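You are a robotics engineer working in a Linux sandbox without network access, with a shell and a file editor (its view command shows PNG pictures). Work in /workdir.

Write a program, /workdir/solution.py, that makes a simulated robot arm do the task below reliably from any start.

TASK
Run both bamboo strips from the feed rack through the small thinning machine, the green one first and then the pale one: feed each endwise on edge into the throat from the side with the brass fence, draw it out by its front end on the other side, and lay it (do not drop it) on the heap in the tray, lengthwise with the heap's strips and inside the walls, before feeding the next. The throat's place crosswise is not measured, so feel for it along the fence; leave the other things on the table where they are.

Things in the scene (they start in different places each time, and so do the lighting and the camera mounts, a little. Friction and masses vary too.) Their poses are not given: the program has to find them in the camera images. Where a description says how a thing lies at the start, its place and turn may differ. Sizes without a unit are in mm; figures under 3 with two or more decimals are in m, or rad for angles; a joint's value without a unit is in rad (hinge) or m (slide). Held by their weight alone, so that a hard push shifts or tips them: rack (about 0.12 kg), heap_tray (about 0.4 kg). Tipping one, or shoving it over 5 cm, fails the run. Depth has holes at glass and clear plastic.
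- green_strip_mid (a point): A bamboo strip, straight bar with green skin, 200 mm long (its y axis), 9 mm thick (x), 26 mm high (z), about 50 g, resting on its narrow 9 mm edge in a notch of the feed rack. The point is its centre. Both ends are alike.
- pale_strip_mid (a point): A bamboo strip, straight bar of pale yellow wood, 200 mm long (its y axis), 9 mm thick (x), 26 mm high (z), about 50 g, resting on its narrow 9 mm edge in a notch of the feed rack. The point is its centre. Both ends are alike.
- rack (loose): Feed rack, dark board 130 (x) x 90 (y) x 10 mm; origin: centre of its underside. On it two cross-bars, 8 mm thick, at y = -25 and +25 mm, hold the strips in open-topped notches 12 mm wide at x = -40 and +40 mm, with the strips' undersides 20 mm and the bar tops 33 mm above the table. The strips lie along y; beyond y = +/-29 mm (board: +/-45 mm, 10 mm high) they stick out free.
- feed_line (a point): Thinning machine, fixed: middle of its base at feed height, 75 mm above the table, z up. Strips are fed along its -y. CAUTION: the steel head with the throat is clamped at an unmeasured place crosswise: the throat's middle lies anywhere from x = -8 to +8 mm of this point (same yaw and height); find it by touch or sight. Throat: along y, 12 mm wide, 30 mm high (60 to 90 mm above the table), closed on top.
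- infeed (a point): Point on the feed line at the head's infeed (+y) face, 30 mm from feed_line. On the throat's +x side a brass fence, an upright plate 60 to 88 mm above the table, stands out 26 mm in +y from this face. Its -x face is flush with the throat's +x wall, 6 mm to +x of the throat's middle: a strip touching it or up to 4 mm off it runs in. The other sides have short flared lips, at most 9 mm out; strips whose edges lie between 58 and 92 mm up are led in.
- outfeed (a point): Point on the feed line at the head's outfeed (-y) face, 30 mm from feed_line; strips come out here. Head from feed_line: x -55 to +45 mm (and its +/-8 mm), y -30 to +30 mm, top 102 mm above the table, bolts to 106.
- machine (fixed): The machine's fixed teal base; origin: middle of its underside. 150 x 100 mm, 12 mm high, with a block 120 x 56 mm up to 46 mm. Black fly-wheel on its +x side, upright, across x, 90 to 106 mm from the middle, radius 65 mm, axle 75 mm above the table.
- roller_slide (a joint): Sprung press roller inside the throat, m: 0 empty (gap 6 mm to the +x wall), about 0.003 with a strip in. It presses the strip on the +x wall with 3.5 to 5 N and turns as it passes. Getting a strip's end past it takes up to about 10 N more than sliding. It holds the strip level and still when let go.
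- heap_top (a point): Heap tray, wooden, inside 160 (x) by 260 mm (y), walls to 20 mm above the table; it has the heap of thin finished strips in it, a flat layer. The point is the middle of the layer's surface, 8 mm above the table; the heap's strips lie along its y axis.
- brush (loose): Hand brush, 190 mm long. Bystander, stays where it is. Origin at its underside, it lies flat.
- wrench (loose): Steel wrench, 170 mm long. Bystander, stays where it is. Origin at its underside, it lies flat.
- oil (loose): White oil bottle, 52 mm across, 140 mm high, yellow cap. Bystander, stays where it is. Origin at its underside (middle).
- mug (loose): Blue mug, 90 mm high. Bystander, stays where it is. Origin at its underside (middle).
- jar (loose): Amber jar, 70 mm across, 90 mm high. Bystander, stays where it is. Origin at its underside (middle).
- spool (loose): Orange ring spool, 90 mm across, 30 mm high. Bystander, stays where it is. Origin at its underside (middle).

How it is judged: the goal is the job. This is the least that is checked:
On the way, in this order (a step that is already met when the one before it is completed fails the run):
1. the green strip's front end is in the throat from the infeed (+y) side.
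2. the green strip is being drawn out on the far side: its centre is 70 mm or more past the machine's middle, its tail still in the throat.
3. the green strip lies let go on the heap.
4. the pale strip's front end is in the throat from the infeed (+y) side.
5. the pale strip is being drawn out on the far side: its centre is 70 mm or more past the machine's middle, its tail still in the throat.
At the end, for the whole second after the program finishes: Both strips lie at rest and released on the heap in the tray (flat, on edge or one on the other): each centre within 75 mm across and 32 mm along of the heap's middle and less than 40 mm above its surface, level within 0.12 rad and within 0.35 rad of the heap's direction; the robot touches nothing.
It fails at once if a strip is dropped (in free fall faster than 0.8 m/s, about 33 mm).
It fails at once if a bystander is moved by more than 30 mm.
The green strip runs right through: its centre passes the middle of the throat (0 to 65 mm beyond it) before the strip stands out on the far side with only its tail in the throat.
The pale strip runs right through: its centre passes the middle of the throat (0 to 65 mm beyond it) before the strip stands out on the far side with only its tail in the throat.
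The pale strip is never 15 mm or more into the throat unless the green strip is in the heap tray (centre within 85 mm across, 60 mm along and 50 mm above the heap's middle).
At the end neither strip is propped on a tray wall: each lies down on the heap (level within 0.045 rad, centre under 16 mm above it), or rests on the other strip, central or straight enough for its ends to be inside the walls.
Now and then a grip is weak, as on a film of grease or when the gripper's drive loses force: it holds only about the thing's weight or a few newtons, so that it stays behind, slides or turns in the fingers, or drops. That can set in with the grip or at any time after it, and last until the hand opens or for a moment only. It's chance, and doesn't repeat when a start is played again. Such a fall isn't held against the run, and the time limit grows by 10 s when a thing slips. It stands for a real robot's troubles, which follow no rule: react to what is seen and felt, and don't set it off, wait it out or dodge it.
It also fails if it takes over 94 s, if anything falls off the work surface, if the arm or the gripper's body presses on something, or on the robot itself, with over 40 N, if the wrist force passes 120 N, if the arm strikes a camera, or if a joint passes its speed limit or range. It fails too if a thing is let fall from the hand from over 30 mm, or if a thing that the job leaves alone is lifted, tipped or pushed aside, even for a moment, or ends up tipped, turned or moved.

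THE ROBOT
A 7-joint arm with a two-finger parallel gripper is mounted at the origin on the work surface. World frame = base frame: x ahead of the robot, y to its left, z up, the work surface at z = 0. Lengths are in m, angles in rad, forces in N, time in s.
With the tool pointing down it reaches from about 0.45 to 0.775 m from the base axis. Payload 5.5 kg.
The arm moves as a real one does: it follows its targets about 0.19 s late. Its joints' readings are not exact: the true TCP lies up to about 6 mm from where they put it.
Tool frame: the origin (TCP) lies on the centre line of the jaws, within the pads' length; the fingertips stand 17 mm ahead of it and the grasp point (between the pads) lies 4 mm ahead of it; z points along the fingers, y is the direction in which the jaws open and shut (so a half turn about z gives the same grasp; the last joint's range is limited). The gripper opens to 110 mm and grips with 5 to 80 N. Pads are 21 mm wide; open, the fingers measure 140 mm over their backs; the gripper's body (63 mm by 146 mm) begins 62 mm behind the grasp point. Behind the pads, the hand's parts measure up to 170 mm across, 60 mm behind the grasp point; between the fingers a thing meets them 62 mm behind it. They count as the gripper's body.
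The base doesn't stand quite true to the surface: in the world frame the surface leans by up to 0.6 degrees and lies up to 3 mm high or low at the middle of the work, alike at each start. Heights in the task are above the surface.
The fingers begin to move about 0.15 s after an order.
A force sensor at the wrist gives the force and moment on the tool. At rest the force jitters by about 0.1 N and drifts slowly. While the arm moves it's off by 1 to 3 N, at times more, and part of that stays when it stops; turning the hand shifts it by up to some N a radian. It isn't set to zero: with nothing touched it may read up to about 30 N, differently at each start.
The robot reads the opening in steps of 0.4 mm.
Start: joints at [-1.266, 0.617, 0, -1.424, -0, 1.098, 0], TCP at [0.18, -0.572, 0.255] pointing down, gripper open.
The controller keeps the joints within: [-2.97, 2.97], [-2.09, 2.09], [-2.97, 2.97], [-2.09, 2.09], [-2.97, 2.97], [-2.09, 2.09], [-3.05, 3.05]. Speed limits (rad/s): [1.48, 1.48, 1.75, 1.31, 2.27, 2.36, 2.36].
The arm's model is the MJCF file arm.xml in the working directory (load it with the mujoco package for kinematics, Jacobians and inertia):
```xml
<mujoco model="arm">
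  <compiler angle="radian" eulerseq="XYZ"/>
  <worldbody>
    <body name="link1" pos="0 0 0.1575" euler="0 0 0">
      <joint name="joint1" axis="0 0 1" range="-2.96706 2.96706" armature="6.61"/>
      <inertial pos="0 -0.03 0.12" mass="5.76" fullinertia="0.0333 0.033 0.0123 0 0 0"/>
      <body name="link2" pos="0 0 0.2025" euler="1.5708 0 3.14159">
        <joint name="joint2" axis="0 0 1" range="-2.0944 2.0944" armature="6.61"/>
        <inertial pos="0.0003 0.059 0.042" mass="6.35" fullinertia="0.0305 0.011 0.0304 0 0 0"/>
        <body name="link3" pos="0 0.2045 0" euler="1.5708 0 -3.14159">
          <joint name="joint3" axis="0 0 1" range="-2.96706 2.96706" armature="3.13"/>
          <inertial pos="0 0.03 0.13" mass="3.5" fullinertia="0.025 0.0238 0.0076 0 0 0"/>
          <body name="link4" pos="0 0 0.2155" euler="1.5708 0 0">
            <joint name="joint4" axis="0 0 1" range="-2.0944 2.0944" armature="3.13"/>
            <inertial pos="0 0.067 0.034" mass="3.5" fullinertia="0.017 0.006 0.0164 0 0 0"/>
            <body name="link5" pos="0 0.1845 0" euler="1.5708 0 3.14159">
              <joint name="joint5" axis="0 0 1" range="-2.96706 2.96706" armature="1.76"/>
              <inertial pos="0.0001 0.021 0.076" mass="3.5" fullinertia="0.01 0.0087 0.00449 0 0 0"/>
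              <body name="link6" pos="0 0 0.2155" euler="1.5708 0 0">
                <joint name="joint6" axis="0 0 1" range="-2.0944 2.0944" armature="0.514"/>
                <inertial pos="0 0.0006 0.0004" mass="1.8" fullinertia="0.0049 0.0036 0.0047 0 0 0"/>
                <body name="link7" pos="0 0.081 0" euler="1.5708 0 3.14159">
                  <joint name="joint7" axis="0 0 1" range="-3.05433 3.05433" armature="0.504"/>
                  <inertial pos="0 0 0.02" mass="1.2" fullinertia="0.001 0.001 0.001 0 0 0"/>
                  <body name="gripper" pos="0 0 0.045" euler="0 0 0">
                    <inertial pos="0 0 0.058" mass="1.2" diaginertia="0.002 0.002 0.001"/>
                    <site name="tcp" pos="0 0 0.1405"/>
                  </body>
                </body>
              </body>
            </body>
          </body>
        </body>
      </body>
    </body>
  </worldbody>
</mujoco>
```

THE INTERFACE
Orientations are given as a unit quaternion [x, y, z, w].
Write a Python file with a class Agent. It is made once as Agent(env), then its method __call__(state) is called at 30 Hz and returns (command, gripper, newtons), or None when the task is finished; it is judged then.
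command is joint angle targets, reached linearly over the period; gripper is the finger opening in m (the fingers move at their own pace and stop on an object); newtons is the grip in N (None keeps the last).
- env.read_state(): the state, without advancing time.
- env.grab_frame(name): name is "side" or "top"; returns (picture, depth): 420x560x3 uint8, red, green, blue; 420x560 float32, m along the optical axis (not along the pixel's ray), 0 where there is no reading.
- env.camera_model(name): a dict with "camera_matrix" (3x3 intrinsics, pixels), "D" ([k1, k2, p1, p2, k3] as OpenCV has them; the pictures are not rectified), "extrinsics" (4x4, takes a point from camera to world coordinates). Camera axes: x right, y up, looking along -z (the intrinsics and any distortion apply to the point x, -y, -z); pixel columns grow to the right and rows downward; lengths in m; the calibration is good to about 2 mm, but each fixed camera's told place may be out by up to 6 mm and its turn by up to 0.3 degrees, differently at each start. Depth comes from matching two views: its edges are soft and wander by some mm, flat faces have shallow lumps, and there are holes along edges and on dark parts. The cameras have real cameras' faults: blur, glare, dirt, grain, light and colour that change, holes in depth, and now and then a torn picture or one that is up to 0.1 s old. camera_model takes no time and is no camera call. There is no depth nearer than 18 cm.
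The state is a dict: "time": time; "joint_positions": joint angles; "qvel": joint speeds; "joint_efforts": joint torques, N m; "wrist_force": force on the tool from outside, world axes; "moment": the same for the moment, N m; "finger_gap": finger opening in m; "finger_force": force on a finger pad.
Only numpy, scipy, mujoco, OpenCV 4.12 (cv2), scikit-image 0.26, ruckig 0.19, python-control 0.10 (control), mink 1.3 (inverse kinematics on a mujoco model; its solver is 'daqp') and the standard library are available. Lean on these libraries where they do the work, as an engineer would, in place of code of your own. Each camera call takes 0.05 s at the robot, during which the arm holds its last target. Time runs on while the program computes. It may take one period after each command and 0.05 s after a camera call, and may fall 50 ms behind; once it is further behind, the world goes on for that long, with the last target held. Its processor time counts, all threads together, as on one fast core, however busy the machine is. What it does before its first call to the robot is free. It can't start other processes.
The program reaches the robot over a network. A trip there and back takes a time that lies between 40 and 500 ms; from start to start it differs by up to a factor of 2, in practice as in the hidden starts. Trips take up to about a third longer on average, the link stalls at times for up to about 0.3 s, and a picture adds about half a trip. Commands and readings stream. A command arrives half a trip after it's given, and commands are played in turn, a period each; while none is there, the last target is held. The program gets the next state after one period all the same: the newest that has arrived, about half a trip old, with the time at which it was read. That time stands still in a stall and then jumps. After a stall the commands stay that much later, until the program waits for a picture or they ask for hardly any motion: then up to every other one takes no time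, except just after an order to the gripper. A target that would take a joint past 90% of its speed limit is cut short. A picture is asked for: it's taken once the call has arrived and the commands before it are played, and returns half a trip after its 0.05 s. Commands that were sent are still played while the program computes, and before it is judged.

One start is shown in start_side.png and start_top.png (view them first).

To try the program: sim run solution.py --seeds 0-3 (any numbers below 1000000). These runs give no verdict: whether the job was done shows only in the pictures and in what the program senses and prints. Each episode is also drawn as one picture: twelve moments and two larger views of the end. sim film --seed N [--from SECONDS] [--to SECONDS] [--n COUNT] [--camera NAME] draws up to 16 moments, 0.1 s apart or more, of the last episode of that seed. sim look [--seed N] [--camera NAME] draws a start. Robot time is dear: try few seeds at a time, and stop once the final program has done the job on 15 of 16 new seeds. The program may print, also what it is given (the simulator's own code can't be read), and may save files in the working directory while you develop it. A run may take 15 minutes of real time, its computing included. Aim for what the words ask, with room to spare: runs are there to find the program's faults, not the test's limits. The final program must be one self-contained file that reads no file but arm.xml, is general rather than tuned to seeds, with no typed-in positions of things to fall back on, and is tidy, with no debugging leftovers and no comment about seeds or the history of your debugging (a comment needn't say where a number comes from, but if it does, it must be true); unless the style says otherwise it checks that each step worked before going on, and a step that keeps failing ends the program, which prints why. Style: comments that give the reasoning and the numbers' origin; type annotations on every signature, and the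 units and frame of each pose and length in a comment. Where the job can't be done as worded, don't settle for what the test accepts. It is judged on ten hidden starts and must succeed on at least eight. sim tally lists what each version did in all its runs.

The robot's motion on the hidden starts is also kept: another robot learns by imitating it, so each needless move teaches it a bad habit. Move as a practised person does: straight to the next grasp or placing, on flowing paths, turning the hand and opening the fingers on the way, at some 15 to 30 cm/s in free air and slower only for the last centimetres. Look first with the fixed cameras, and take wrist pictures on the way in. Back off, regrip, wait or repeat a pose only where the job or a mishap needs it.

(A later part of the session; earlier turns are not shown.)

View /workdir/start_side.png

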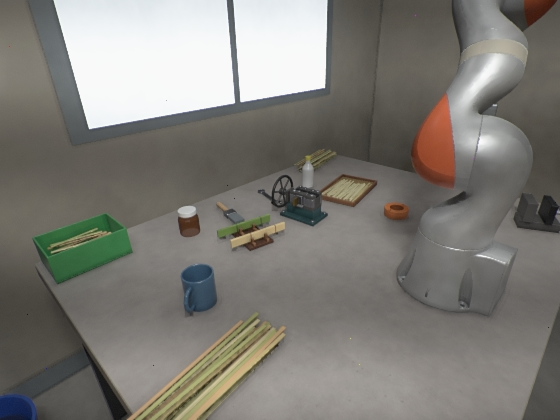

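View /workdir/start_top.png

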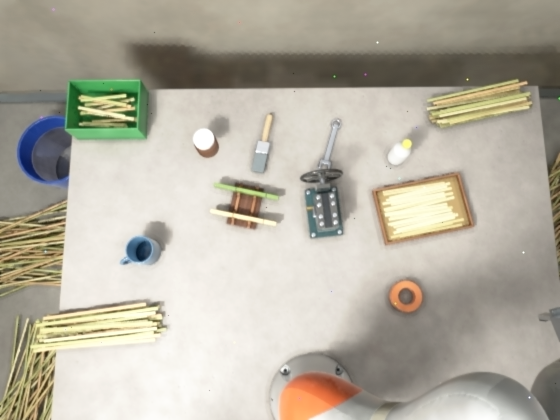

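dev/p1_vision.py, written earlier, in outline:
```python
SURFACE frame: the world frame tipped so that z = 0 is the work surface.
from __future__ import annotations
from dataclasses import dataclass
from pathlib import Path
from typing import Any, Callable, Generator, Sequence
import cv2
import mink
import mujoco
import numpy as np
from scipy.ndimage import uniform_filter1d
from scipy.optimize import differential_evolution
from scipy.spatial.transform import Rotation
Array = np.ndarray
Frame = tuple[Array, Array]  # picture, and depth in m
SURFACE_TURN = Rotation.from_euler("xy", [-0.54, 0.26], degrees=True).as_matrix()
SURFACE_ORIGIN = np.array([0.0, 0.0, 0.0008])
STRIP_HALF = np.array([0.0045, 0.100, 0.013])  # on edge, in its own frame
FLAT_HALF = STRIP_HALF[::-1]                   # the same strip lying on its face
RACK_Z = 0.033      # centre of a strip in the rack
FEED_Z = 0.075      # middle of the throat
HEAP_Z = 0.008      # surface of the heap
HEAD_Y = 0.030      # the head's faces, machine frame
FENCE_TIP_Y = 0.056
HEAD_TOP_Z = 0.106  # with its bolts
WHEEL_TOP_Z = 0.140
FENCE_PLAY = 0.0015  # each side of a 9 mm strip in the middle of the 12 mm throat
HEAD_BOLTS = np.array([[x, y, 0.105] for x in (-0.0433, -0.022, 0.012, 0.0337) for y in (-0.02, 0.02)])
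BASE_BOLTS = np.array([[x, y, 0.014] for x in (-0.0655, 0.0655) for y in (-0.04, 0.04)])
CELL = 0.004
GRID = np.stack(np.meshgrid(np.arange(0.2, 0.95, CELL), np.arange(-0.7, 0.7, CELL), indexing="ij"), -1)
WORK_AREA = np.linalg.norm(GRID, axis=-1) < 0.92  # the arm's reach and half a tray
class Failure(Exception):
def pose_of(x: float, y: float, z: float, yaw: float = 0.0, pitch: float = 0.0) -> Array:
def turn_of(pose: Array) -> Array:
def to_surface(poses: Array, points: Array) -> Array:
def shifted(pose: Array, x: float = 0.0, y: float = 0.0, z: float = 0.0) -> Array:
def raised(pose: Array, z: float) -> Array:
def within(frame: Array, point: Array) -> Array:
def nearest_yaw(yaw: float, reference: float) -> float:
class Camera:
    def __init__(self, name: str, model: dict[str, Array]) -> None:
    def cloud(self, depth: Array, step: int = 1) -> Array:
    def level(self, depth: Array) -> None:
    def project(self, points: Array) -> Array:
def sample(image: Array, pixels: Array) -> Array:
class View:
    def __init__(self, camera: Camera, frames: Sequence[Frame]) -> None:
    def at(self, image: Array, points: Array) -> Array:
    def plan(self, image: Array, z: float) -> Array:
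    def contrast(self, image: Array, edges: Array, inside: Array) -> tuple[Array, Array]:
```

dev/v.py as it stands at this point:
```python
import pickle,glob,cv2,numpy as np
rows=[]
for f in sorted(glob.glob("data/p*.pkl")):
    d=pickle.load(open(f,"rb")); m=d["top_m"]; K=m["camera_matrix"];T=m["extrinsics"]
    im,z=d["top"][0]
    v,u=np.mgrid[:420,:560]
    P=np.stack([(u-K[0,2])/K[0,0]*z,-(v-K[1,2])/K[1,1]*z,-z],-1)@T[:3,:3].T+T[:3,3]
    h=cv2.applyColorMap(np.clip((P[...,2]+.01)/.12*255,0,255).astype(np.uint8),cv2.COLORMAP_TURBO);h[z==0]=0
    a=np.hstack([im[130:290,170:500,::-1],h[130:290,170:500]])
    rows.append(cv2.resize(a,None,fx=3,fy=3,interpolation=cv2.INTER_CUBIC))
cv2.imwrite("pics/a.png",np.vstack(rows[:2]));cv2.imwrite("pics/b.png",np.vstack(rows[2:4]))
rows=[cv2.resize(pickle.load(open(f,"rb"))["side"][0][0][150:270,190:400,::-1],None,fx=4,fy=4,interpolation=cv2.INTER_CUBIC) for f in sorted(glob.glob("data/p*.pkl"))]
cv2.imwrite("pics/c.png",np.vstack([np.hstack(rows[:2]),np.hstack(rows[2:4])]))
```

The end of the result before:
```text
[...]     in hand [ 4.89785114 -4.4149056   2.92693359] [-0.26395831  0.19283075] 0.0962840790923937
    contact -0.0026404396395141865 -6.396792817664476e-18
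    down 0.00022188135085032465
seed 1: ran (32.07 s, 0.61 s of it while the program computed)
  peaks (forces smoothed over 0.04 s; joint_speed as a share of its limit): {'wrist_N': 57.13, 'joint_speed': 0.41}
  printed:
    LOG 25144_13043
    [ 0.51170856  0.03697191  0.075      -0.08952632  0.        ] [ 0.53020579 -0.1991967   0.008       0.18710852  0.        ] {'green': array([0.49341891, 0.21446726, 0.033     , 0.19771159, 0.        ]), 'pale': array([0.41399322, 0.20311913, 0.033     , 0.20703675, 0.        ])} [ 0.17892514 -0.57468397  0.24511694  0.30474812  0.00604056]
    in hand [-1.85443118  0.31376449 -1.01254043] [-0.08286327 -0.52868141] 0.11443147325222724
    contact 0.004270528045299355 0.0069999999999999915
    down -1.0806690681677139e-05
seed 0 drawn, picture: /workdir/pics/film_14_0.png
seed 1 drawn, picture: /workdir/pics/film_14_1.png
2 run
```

```bash
cd /workdir; cat > dev/plot.py <<'E'
import sys,pickle,numpy as np,cv2
sys.path.insert(0,"dev")
from p1_vision import turn_of,within,SURFACE_TURN
def panel(t,ys,names,ph,W=1900,H=190,lim=None):
    im=np.full((H,W,3),255,np.uint8);lo,hi=lim or (np.min(ys),np.max(ys));hi+=1e-9
    X=lambda x:(60+(x-t[0])/(t[-1]-t[0])*(W-70));Y=lambda y:H-8-(np.clip(y,lo,hi)-lo)/(hi-lo)*(H-16)
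    for v in np.linspace(lo,hi,5):cv2.line(im,(60,int(Y(v))),(W,int(Y(v))),(225,)*3);cv2.putText(im,"%.3g"%v,(0,int(Y(v))+4),0,.4,0)
    for k in range(int(t[0])+1,int(t[-1])+1):cv2.line(im,(int(X(k)),0),(int(X(k)),H),(235,)*3);cv2.putText(im,str(k),(int(X(k)),H-2),0,.35,0)
    n=0
    for i in range(1,len(t)):
        if ph[i]!=ph[i-1]:n+=1;cv2.line(im,(int(X(t[i])),0),(int(X(t[i])),H),(160,)*3);cv2.putText(im,ph[i][-14:],(int(X(t[i])),22+10*(n%3)),0,.35,0)
    for k,(y,c) in enumerate(zip(ys,[(0,0,220),(0,150,0),(220,0,0),(0,0,0)])):cv2.polylines(im,[np.c_[X(t),Y(y)].astype(np.int32)],0,c,1,cv2.LINE_AA)
    cv2.putText(im,names,(70,12),0,.45,0);return im
L=pickle.load(open(f"logs/{sys.argv[1]}.pkl","rb"));R=L["rows"];a,b=(map(float,sys.argv[2:4]) if len(sys.argv)>2 else (0,999));R=[r for r in R if a<=r["time"]<=b]
g=lambda k:np.array([r[k] for r in R]);t=g("time");ph=g("phase");th=L["throat"];M=SURFACE_TURN@turn_of(th)
F=(g("wrist_force")-g("wrist_force")[:3].mean(0))@M;T=(g("moment")-g("moment")[:3].mean(0))@M
h=within(th,g("hand"))*1e3;c=within(th,g("target"))*1e3
cv2.imwrite(sys.argv[4] if len(sys.argv)>4 else "pics/a.png",np.vstack([panel(t,F.T,"F",ph),panel(t,F.T,"F zoom",ph,lim=(-6,6)),panel(t,T.T,"M",ph),panel(t,T.T,"Mzoom",ph,lim=(-.3,.3)),panel(t,h.T,"hand",ph),panel(t,(c-h).T,"cmd-hand",ph,lim=(-4,4)),panel(t,[g("finger_gap")*1e3,g("finger_force"),g("opening")*1e3],"gap, force",ph)]))
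E
cat > dev/fr.py <<'E'
import sys,pickle,numpy as np,cv2
L=pickle.load(open(f"logs/{sys.argv[1]}.pkl","rb"));k=int(sys.argv[2]) if len(sys.argv)>2 else 4
O=[]
for n,i,im,z in L["frames"][k:k+16]:
    a=cv2.resize((im[110:330,130:500] if n=="top" else im[100:320,130:500])[...,::-1],None,fx=1.35,fy=1.35,interpolation=cv2.INTER_CUBIC);r=L["rows"][min(i,len(L["rows"])-1)];cv2.putText(a,"%.1f %s"%(r["time"],r["phase"]),(0,12),0,.45,(0,255,255));O.append(a)
while len(O)%4:O.append(O[0]*0)
cv2.imwrite("pics/f.png",np.vstack([np.hstack(O[i:i+4]) for i in range(0,len(O),4)]))
E
python dev/plot.py 25144_13042; python dev/plot.py 25144_13043 0 99 pics/b.png; python dev/fr.py 25144_13042
```

View /workdir/pics/a.png

View /workdir/pics/b.png

View /workdir/pics/f.png

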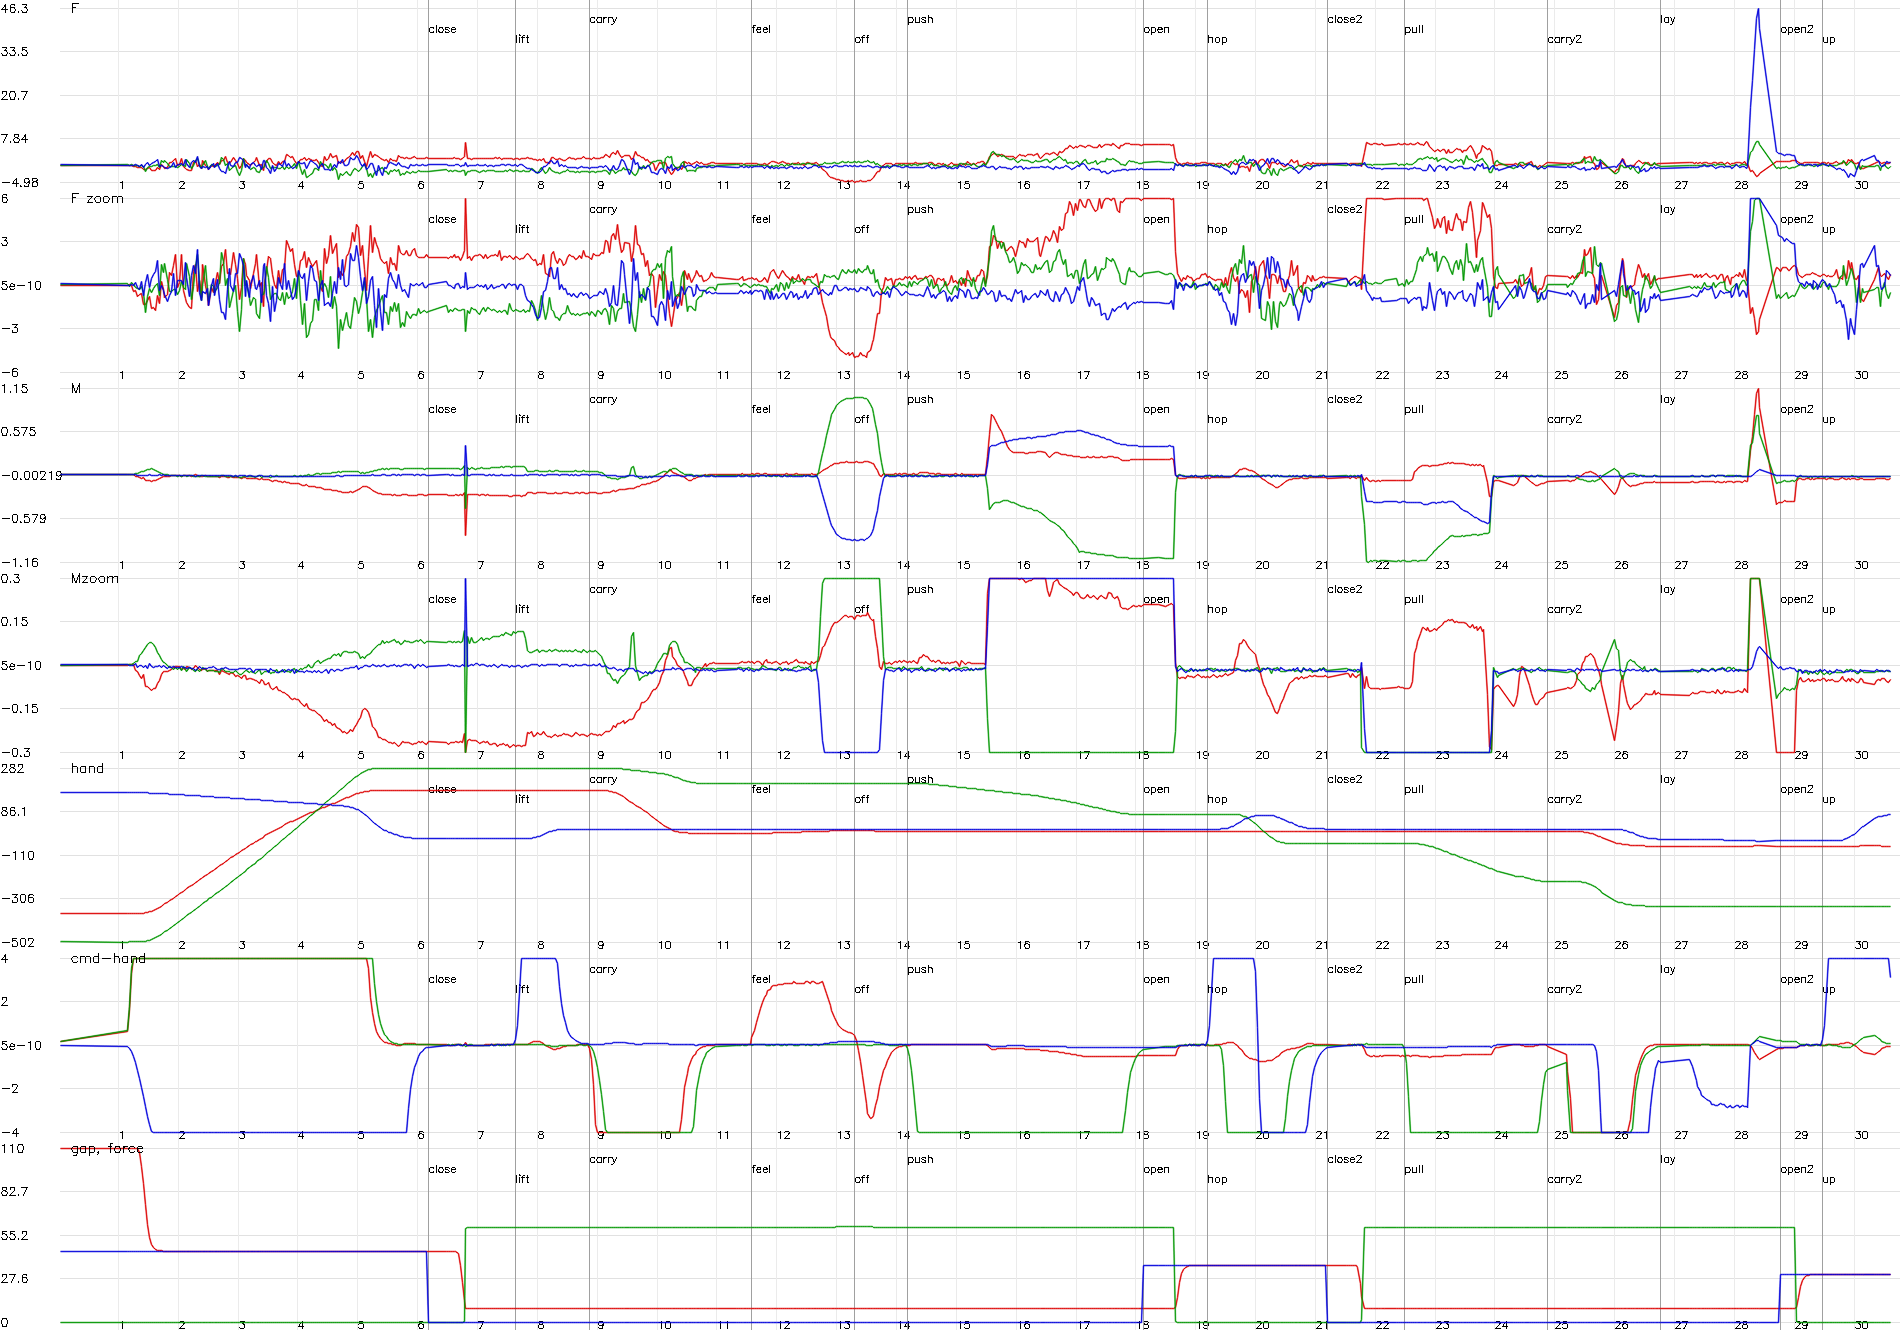

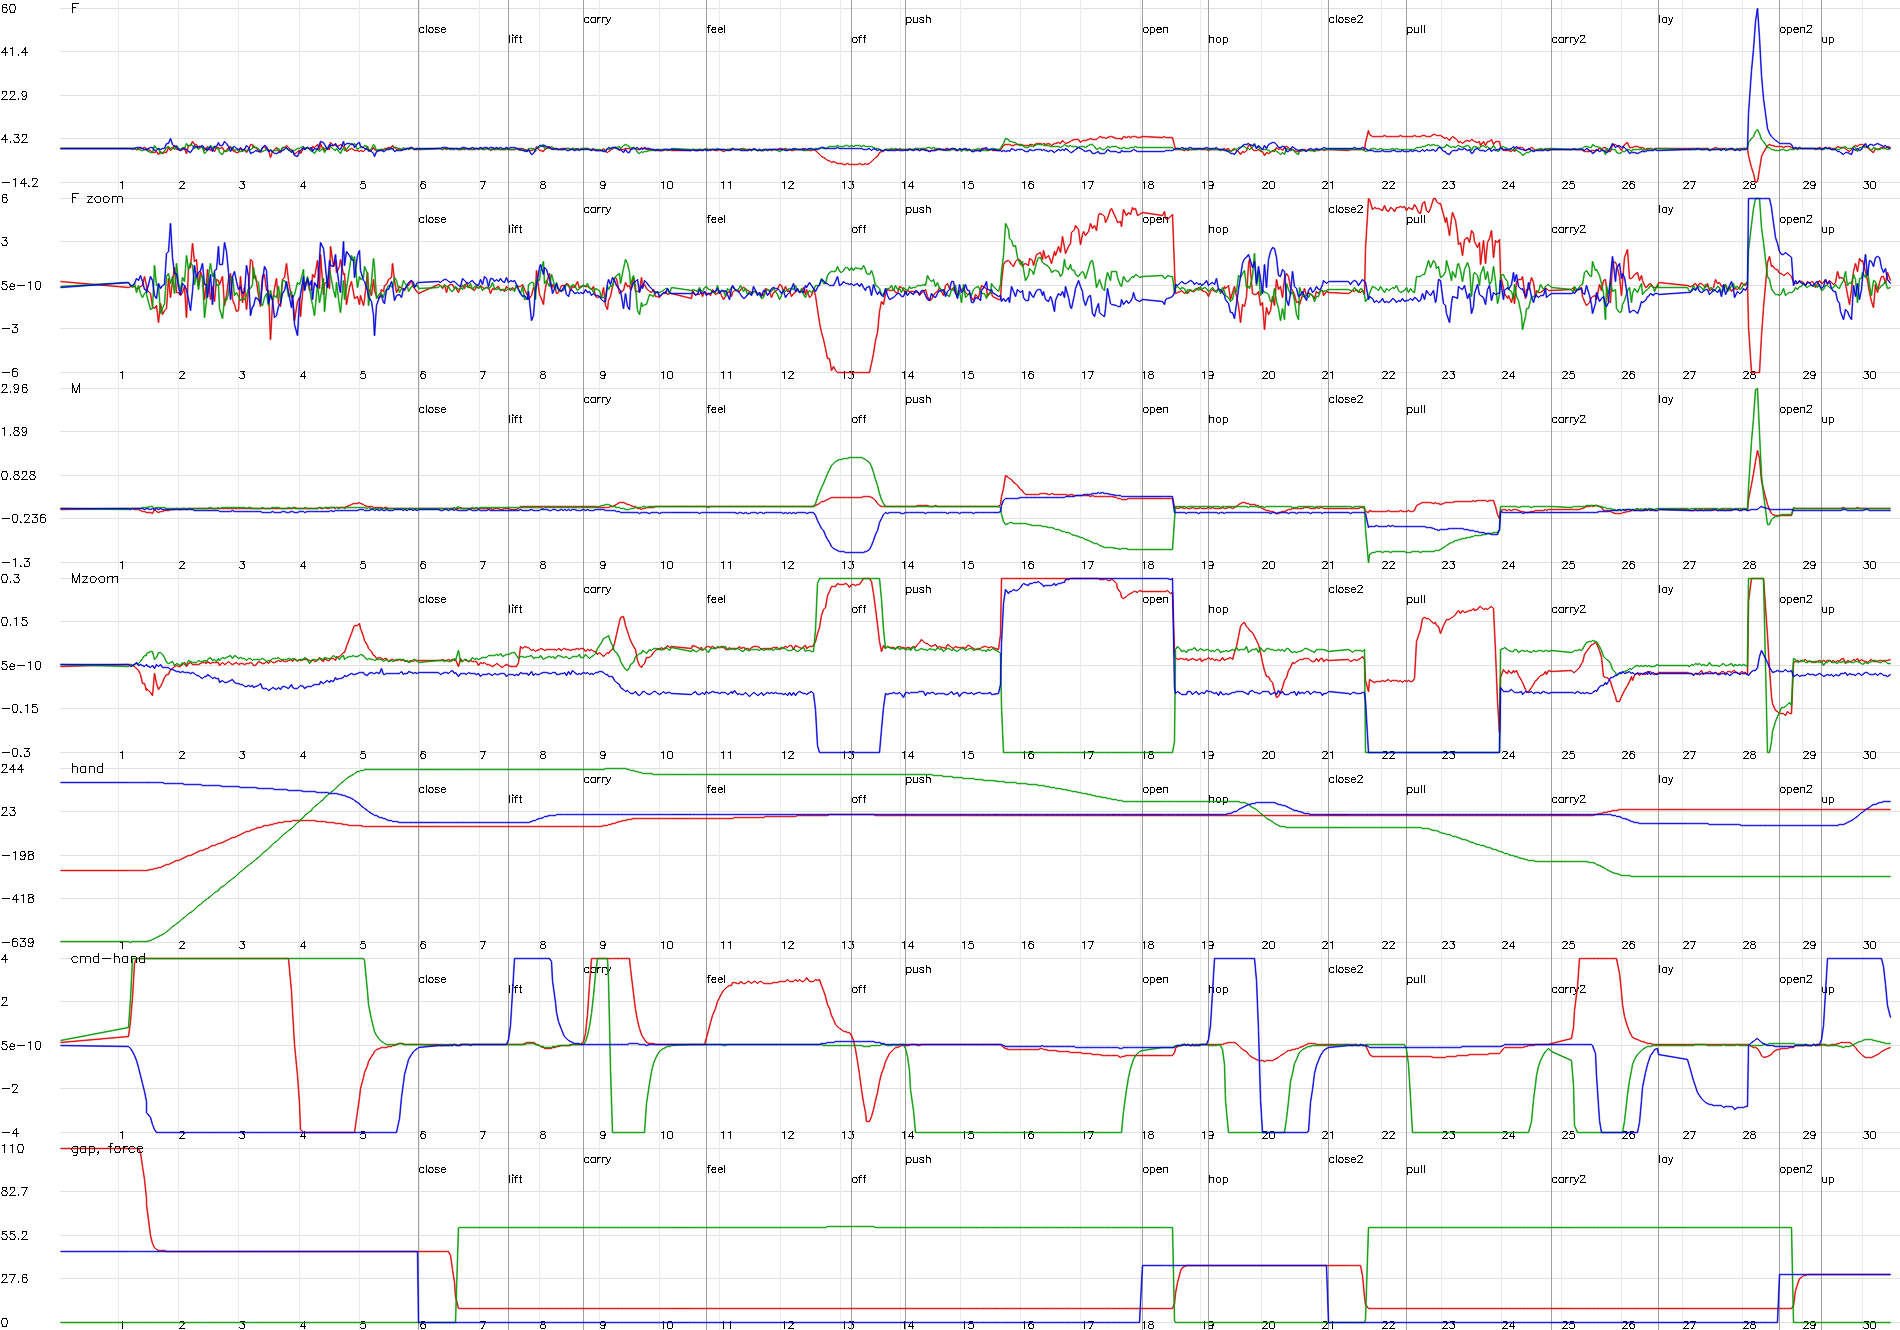

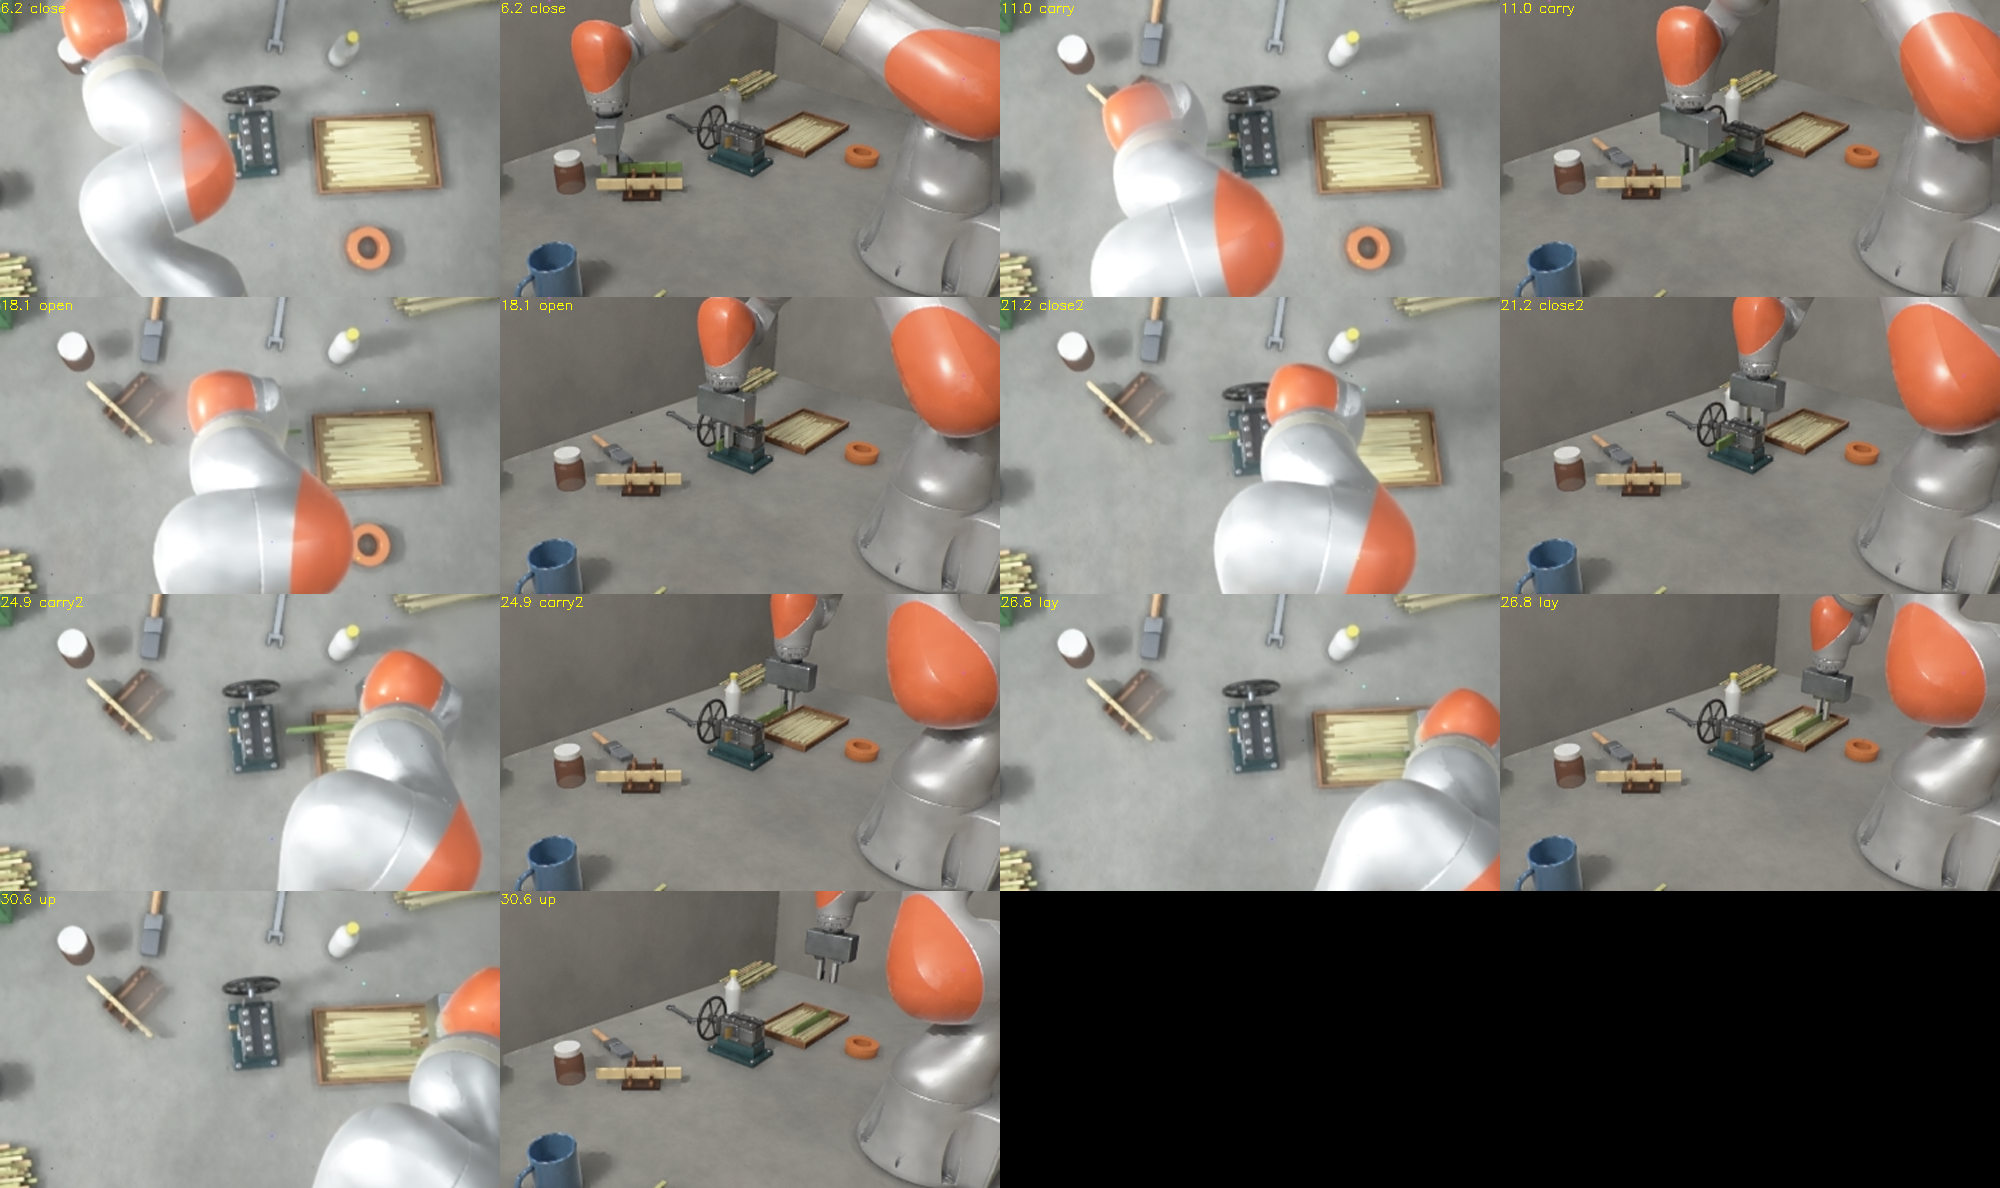

